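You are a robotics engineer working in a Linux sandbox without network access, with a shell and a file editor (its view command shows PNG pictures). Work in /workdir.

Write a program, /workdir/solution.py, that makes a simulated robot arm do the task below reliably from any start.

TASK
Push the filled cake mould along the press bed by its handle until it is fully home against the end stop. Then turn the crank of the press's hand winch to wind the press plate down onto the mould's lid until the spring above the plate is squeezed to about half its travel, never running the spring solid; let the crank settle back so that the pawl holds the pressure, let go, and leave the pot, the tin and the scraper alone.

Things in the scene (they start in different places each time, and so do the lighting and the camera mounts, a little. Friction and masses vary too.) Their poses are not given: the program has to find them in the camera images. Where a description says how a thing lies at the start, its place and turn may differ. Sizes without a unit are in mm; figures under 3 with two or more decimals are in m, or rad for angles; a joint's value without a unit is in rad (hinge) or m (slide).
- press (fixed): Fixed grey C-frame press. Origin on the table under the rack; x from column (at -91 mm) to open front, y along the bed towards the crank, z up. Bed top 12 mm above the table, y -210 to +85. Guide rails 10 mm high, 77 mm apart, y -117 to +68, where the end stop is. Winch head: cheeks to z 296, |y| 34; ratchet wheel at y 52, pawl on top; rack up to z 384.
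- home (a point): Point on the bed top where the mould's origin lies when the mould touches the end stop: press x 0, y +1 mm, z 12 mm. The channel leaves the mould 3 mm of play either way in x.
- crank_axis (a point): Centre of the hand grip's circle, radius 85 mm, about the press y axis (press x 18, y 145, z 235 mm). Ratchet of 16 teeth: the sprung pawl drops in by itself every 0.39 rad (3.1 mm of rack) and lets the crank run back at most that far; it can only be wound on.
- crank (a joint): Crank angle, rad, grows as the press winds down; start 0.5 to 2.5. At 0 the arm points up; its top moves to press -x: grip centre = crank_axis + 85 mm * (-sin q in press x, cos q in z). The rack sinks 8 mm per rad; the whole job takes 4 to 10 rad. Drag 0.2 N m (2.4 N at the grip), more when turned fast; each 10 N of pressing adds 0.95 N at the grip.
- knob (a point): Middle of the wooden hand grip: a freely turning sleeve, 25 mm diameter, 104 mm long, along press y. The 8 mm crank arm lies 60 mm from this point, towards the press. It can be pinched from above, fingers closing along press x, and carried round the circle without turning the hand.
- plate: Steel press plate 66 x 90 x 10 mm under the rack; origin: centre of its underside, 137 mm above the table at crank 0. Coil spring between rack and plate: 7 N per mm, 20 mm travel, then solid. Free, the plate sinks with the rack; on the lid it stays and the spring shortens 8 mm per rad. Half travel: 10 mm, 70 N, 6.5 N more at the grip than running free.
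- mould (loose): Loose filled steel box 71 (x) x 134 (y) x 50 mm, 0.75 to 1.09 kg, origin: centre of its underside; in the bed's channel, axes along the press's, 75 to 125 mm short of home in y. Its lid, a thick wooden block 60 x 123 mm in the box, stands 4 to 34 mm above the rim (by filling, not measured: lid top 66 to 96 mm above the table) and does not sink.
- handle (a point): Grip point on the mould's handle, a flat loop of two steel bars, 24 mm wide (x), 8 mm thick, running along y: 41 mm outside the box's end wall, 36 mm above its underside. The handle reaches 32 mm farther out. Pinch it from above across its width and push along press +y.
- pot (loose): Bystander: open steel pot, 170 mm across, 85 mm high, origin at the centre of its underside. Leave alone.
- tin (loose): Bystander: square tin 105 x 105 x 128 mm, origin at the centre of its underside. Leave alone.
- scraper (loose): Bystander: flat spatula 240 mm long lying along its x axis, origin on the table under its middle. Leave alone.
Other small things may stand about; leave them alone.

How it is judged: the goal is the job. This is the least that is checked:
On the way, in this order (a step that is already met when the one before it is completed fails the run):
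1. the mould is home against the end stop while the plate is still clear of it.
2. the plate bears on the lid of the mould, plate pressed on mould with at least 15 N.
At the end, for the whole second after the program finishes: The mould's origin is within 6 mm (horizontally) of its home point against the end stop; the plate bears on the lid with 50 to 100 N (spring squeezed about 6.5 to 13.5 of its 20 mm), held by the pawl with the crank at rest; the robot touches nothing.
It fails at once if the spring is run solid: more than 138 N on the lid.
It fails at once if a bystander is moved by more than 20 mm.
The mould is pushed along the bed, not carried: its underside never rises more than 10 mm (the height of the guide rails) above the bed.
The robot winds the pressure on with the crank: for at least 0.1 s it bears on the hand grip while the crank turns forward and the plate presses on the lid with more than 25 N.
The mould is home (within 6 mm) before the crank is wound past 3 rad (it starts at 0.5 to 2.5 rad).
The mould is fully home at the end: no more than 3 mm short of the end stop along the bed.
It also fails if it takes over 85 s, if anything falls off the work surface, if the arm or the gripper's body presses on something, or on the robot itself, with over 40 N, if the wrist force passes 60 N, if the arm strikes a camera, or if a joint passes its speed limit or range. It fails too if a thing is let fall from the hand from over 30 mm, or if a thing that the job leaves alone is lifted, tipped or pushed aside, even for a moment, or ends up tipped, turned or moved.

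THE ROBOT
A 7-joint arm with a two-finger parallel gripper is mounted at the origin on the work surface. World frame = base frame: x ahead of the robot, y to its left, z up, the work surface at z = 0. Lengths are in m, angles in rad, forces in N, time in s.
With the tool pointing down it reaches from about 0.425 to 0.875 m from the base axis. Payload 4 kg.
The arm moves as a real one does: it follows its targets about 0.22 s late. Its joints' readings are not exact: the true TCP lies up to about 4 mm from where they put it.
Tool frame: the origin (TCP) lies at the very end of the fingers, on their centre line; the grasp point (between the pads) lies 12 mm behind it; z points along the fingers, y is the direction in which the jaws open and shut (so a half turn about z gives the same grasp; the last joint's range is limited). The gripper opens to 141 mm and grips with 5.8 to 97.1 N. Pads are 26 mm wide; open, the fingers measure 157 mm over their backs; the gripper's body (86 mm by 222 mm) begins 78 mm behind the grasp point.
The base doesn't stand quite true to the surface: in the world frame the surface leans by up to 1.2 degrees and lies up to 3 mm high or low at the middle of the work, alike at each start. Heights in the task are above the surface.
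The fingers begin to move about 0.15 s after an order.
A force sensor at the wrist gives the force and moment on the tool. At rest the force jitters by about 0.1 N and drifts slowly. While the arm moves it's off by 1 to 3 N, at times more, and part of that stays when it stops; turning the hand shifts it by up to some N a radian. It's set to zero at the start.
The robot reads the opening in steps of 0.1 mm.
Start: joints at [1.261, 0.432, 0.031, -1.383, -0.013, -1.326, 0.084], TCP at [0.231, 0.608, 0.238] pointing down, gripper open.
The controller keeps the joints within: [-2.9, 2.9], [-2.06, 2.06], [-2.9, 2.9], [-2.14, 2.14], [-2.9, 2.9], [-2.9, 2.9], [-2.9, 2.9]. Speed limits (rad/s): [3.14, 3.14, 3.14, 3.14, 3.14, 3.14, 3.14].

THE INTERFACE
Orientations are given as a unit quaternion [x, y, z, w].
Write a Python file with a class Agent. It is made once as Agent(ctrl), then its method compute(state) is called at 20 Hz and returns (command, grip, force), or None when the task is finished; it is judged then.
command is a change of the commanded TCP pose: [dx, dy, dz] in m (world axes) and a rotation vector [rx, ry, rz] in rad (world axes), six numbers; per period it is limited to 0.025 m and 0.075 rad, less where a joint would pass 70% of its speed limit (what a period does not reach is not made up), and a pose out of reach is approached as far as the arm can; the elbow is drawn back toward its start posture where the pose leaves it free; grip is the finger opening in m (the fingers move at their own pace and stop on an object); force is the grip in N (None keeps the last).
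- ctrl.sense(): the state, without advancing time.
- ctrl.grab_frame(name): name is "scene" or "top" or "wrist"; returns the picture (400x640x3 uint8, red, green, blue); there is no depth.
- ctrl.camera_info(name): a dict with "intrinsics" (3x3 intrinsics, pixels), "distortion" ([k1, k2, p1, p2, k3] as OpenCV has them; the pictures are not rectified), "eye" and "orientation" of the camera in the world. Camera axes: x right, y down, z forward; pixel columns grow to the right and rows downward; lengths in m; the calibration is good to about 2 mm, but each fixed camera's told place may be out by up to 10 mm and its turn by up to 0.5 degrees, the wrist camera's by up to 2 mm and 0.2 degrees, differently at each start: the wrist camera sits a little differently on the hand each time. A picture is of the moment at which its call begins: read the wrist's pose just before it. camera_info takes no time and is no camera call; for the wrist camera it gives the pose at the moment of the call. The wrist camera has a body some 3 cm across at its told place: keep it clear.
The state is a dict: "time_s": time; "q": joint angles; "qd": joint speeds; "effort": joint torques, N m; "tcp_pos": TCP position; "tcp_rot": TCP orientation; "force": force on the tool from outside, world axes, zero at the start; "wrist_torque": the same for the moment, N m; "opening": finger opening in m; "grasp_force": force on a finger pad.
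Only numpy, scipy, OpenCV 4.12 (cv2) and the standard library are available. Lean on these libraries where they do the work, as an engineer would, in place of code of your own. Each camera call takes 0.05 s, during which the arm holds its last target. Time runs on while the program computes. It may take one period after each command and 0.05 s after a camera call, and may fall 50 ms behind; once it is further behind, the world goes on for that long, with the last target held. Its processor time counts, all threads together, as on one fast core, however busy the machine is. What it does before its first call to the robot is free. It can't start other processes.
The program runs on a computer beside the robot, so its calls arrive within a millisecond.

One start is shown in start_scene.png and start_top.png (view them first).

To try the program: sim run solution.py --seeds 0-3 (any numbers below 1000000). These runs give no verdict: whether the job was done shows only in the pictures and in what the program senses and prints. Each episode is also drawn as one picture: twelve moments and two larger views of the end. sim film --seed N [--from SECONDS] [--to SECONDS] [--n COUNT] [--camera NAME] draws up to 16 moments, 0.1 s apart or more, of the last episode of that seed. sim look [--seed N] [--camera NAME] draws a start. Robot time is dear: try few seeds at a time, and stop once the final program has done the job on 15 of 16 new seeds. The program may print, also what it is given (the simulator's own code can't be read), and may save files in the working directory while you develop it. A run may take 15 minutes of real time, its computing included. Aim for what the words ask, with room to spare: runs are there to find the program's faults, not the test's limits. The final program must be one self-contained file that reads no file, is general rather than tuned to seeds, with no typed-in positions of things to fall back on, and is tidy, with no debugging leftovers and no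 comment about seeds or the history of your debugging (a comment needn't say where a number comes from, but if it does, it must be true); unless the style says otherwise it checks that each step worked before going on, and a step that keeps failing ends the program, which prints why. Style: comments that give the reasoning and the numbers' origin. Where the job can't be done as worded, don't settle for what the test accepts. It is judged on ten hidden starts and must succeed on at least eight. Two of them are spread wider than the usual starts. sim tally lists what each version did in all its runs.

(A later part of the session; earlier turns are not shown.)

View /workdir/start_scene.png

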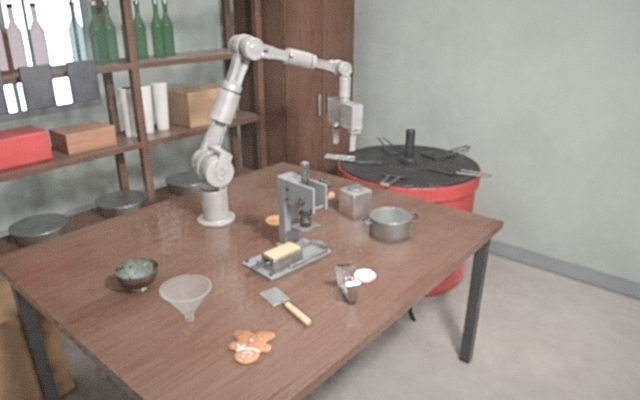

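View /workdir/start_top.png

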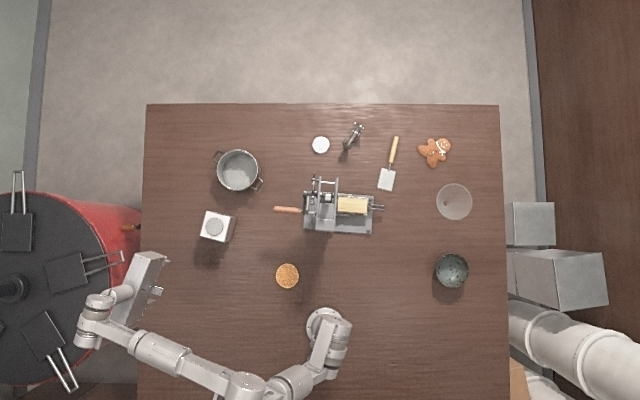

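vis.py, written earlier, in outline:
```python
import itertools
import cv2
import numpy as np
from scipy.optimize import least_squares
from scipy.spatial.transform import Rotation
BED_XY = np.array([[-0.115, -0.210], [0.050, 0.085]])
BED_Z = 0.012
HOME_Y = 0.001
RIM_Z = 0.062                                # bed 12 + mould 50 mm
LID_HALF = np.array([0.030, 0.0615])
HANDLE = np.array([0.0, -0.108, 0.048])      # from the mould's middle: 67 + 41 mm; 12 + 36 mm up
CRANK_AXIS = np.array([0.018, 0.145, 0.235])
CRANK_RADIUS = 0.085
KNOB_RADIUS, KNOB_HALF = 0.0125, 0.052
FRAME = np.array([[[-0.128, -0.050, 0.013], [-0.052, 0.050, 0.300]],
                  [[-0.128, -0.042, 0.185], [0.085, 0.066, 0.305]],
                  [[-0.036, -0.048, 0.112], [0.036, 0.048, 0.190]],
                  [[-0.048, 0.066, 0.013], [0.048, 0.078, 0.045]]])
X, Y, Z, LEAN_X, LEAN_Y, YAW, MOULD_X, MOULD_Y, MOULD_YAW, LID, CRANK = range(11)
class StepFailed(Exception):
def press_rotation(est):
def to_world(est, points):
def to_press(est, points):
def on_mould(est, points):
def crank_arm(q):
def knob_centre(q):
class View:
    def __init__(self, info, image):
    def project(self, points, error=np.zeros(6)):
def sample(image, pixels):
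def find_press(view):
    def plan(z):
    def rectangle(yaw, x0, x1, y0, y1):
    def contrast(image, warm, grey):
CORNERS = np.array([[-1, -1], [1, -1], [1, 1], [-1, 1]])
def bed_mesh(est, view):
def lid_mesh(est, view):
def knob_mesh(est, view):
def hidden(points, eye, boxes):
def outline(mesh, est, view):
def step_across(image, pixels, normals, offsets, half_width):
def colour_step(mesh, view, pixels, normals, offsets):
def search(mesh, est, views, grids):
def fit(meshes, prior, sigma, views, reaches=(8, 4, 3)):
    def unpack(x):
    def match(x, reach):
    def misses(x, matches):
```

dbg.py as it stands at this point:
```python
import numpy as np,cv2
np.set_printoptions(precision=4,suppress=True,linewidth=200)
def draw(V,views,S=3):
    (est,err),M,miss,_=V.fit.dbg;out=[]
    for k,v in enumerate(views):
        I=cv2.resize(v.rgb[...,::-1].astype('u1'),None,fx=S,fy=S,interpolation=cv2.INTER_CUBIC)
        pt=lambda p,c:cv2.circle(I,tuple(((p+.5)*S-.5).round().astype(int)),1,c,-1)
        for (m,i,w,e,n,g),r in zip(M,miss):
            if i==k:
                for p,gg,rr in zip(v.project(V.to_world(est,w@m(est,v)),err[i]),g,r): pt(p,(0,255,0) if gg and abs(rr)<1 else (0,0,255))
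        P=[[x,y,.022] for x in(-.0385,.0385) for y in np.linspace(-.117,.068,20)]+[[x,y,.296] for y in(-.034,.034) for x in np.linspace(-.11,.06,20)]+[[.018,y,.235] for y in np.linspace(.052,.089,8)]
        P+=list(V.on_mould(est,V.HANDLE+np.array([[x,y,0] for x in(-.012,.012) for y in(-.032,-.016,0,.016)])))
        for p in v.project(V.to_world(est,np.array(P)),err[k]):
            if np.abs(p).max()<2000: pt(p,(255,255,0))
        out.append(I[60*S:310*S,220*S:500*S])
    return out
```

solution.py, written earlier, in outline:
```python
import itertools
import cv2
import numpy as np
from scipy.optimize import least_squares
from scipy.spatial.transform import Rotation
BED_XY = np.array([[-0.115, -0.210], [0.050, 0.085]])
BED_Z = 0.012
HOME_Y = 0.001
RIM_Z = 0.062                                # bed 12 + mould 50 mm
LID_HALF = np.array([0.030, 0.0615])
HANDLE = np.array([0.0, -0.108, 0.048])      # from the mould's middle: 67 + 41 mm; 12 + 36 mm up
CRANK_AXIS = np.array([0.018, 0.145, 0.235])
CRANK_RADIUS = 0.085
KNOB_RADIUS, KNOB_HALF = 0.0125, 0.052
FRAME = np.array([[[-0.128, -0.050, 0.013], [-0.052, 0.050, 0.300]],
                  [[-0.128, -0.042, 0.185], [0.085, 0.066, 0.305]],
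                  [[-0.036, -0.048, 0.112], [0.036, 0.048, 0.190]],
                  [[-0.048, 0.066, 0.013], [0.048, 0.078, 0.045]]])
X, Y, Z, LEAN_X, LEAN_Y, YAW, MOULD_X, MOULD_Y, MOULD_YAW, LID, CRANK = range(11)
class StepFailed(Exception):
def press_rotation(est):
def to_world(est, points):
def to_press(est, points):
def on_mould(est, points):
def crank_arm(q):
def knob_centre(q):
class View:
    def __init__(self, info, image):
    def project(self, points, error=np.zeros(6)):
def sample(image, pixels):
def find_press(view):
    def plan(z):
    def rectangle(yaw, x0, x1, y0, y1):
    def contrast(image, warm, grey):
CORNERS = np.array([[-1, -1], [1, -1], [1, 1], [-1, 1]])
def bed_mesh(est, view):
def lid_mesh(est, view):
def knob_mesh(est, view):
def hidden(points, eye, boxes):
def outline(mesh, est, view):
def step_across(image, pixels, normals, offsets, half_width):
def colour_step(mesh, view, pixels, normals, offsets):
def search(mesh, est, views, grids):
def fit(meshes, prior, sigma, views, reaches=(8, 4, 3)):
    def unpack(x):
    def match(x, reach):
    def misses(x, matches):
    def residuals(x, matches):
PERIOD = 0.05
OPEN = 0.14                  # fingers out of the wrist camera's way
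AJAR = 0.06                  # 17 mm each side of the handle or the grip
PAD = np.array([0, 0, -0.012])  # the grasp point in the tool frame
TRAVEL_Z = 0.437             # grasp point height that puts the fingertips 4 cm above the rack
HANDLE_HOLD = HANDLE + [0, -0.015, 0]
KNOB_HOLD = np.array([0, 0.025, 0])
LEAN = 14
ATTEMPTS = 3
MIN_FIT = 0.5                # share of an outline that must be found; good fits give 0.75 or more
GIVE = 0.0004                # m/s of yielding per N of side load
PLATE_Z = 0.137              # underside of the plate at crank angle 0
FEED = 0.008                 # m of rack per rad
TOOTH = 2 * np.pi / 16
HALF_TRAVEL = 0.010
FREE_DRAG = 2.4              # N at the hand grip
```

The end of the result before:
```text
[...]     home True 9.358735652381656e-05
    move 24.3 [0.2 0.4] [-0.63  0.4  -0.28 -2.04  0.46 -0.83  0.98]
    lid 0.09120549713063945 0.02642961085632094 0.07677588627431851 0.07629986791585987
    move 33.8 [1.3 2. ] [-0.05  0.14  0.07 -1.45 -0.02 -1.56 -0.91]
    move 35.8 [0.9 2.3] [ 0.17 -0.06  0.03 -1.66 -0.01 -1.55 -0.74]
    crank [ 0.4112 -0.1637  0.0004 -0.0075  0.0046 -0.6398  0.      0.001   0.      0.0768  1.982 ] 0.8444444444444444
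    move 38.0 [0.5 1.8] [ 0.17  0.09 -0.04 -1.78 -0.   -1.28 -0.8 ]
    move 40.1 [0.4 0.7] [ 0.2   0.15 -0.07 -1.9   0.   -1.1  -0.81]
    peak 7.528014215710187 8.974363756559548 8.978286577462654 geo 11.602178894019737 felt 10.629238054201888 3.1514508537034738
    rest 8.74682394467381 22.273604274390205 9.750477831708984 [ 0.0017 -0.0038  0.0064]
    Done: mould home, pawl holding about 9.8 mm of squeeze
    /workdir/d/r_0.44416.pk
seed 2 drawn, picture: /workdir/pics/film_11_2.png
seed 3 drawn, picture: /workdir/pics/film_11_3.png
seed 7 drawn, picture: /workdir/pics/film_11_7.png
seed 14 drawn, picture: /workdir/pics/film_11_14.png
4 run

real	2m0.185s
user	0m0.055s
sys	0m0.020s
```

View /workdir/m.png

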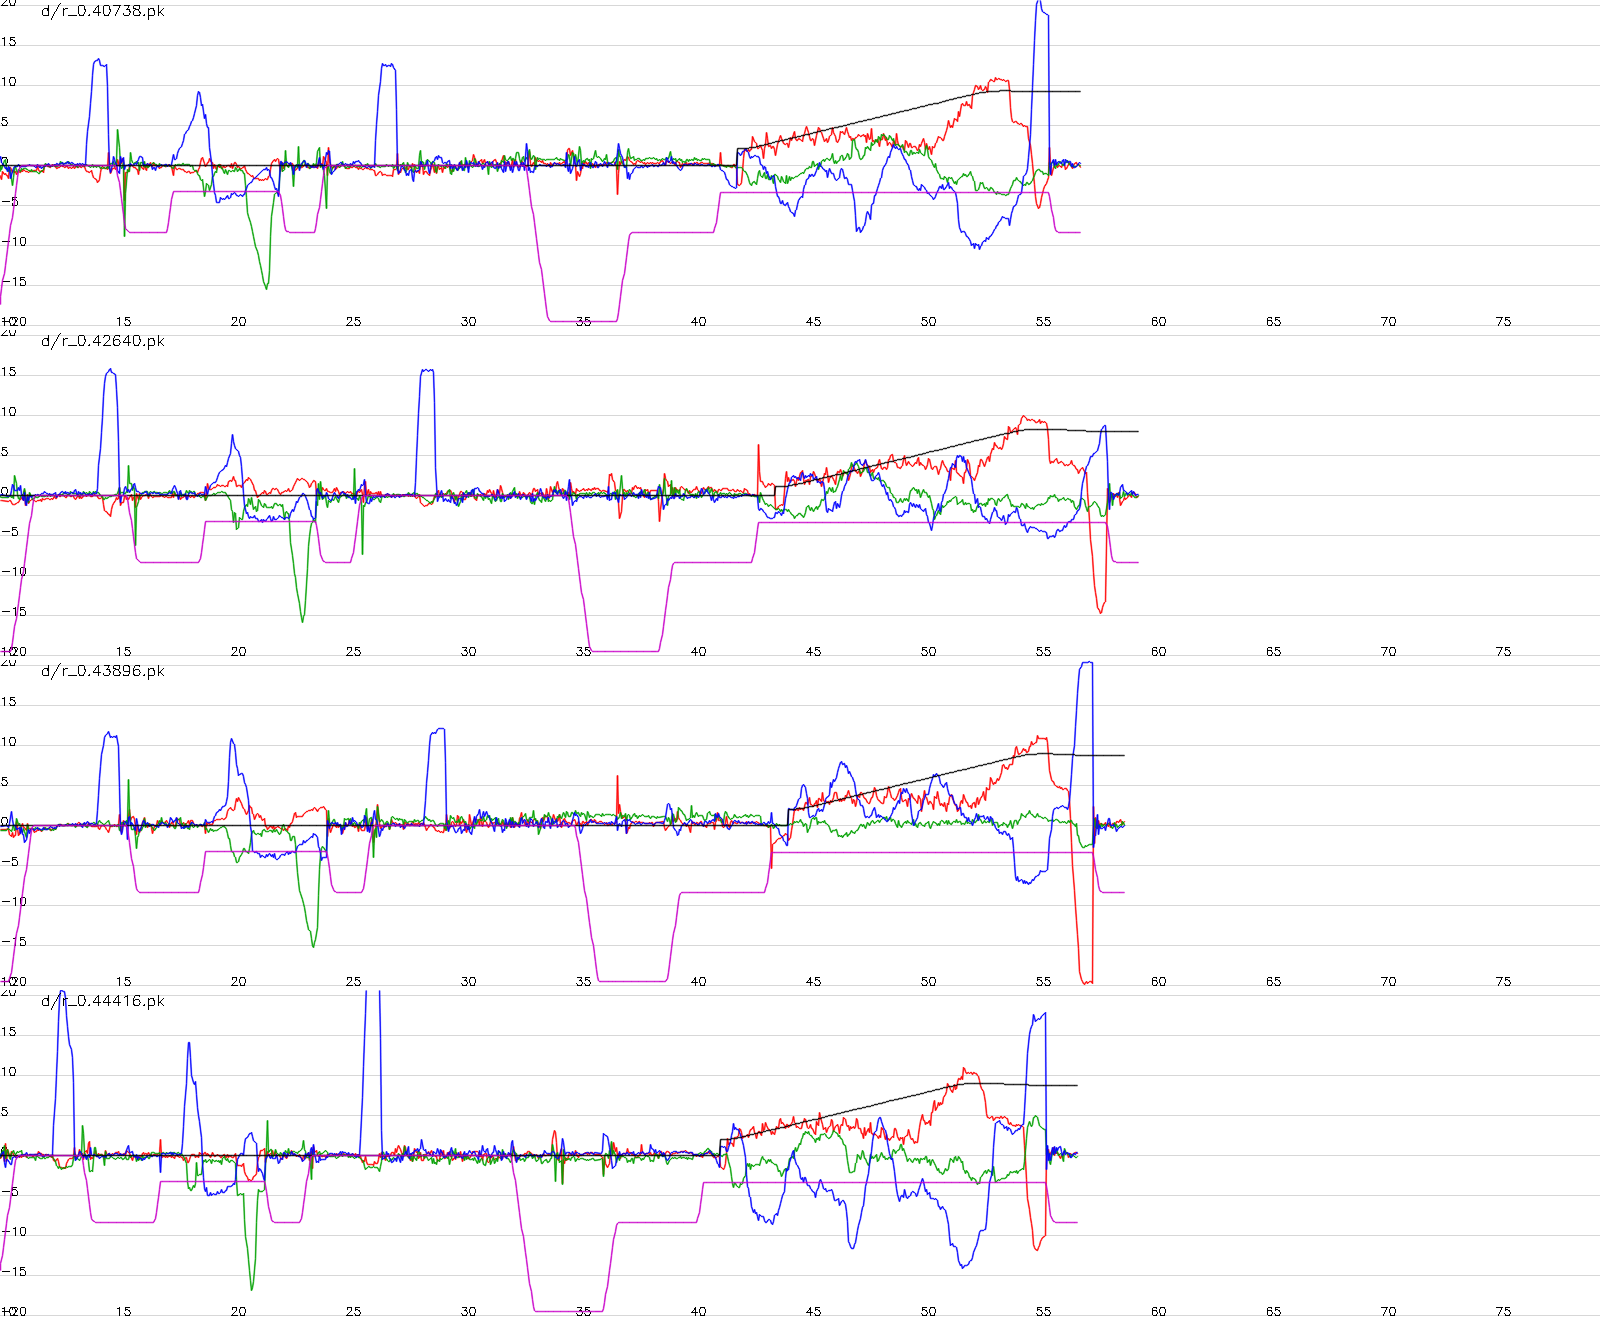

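```bash
cd /workdir; cat > e.py <<'E'
import pickle,glob,numpy as np
np.set_printoptions(precision=1,suppress=True,linewidth=220)
for f in sorted(glob.glob('d/r_*')):
    L=pickle.load(open(f,'rb'))['L'];W=L[(L[:,12]>0)&(L[:,10]<.026)]
    p=(W[:,[1,3]]-[.018,.235])*1000;c=np.linalg.lstsq(np.c_[2*p,np.ones(len(p))],(p*p).sum(1))[0]
    print(f,c[:2],'r',np.linalg.norm(p-c[:2],axis=1)[::10]);print('  y',W[::20,2]*1000,'open',W[::40,10]*1000)
    if '40738' in f:
        print((L[(L[:,0]>14.4)&(L[:,0]<15.3),:11]*[1,*[1000]*6,1,1,1,1000]))
E
python3 e.py; sim film --seed 7 --from 42 --to 57 --n 12 --camera wrist
```

View /workdir/pics/part_6_7.png

```text
d/r_0.40738.pk [-0.6  1.8] r [84.8 84.9 85.  85.2 85.4 85.4 85.1 84.9 85.  84.9 85.1 85.5 85.3 85.  84.9 85.1 85.2 85.2 85.1 85.2 85.6 85.7 85.6 85.5 85.4 85.1 83.7 83.8]
  y [170.1 169.9 169.5 169.4 169.5 169.7 170.2 170.6 170.5 170.3 169.8 169.6 169.6 169.8] open [24.6 24.6 24.6 24.6 24.6 24.6 24.6]
[[  14.4   -0.7 -116.8   89.2   -0.7 -113.9   65.6   -0.3   -0.4   12.4    0.5]
 [  14.5   -0.7 -116.8   89.2   -0.7 -113.9   66.4   -0.2   -0.4   12.4    0.5]
 [  14.5   -0.7 -116.8   89.2   -0.7 -113.9   68.6   -0.4   -0.4   12.3    0.5]
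 [  14.6   -0.7 -116.8   89.2   -0.7 -113.9   71.8   -0.4   -0.4   12.5    0.5]
 [  14.6   -0.7 -116.8   89.2   -0.7 -113.9   75.6   -0.3   -0.4   12.5    0.5]
 [  14.7   -0.7 -116.8   89.2   -0.7 -113.9   79.5   -0.6   -0.2    9.8    0.5]
 [  14.7   -0.8 -116.8   89.5   -0.7 -113.9   82.7    1.5   -0.4    3.8    0.5]
 [  14.8   -2.1 -116.6   90.    -0.7 -113.9   84.9   -0.2   -0.    -0.3    0.5]
 [  14.8   -3.9 -116.2   91.5   -0.7 -113.9   85.6   -1.     0.2   -0.9    0.5]
 [  14.9   -3.8 -116.2   94.8   -0.7 -117.2   86.2   -0.5    0.2    0.     0.5]
 [  14.9   -3.  -116.4   98.6   -0.5 -126.8   87.6   -0.4    0.5    1.     0.5]
 [  15.    -2.2 -116.6  102.    -0.3 -141.    89.9   -0.3   -0.2    0.6    0.5]
 [  15.    -1.7 -117.1  104.7    0.  -157.9   92.5   -0.6    0.3    0.2    0.5]
 [  15.1   -1.2 -117.9  107.1    0.3 -174.7   95.1   -0.4    0.3    0.2    3.6]
 [  15.1   -0.3 -120.7  109.6    0.6 -189.    97.3    0.6    4.4   -0.6    9.3]
 [  15.2    0.3 -130.9  113.3    0.7 -198.5   98.8   -0.2    2.1   -1.    15.8]
 [  15.2    1.6 -144.2  117.3    0.8 -201.9   99.4    0.8   -0.1    1.1   22.7]
 [  15.3    2.4 -157.6  120.2    0.8 -201.9   99.4    0.2   -0.4    0.3   29.9]]
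d/r_0.42640.pk [-1.1 -1.7] r [85.1 84.9 84.8 84.8 84.9 85.1 85.  84.8 84.8 84.9 85.1 85.2 85.1 85.2 85.1 84.9 84.7 84.9 85.2 85.1 85.2 85.1 85.2 85.2 85.3 85.2 85.1 84.8 85.1]
  y [170.8 170.8 170.8 170.7 170.9 171.  170.9 171.  171.  170.8 170.7 170.7 170.7 170.7 170.7] open [24.6 24.6 24.6 24.6 24.6 24.6 24.6 24.6]
d/r_0.43896.pk [ 1.5 -1.4] r [84.7 84.6 84.8 84.8 84.6 84.6 84.9 85.  84.9 84.9 84.7 84.9 84.7 84.6 84.7 84.9 85.  84.9 84.9 85.  85.4 85.5 85.4 84.8 84.8 84.1 83.5]
  y [170.2 170.1 170.2 170.1 170.1 170.2 170.3 170.4 170.3 170.2 170.  170.  170.1 170.3] open [24.6 24.6 24.6 24.6 24.6 24.6 24.6]
d/r_0.44416.pk [-1.7  3.5] r [85.  84.9 85.  85.6 85.7 85.6 85.1 85.1 85.2 85.1 85.3 85.5 85.6 85.1 84.8 85.3 85.5 85.5 85.5 85.6 85.9 86.1 85.9 85.8 84.8 84.9 84.9 84.2 84.2]
  y [170.1 170.3 170.1 170.1 169.7 169.4 169.3 169.5 169.6 169.9 170.  170.1 170.3 170.3 170.2] open [24.6 24.6 24.6 24.6 24.6 24.6 24.6 24.6]
picture: /workdir/pics/part_6_7.png
```

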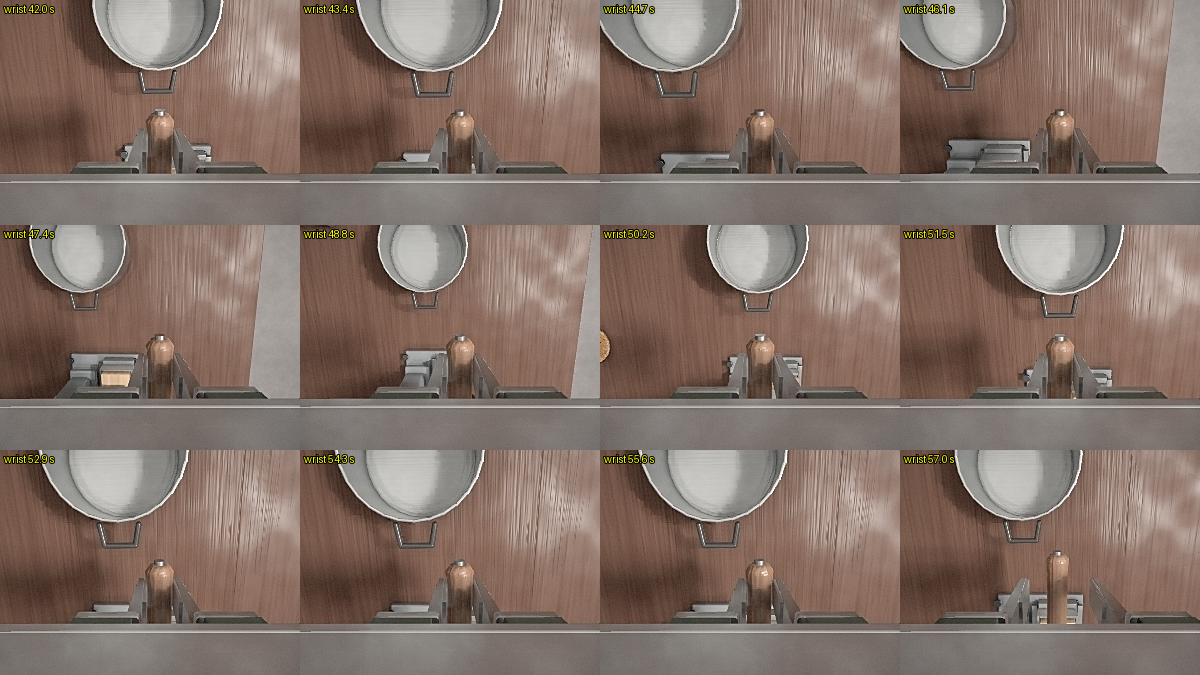

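```bash
cd /workdir; cat > e.py <<'E'
import solution as S, vis as V,pickle,glob
from vis import *
from dbg import *
O=[]
for f in sorted(glob.glob('d/r_*')):
    d=pickle.load(open(f,'rb'));L=d['L'];W=L[(L[:,12]>0)&(L[:,10]<.026)]
    p=(W[:,[1,3]]-[.018,.235])*1000;c=np.linalg.lstsq(np.c_[2*p,np.ones(len(p))],(p*p).sum(1))[0]
    x,z=p[-1]-c[:2];print(f,np.arctan2(-x,z)%(np.pi/8))
    W=[View(*w) for w in d['P'][3:5]]
    e=search(knob_mesh,d['E'][3],W,{CRANK:np.arange(0,3.1,.04)})
    e,q=fit([bed_mesh,knob_mesh],e,S.REPOSED|{CRANK:.2},W);print(q)
    o=draw(V,W,2)+[cv2.resize(cv2.cvtColor(np.clip(W[0].warmth[60:310,220:500]*300,0,255).astype('u1'),8),None,fx=2,fy=2)];O.append(np.hstack([i[100:] for i in o]))
cv2.imwrite('m.png',np.vstack(O))
E
python3 e.py
```

View /workdir/m.png

```text
d/r_0.40738.pk 0.12075547748789184
0.6413043478260869
d/r_0.42640.pk 0.10076516930091439
0.8
d/r_0.43896.pk 0.07750285957977354
0.7954545454545454
d/r_0.44416.pk 0.10961896853555819
0.8444444444444444
```

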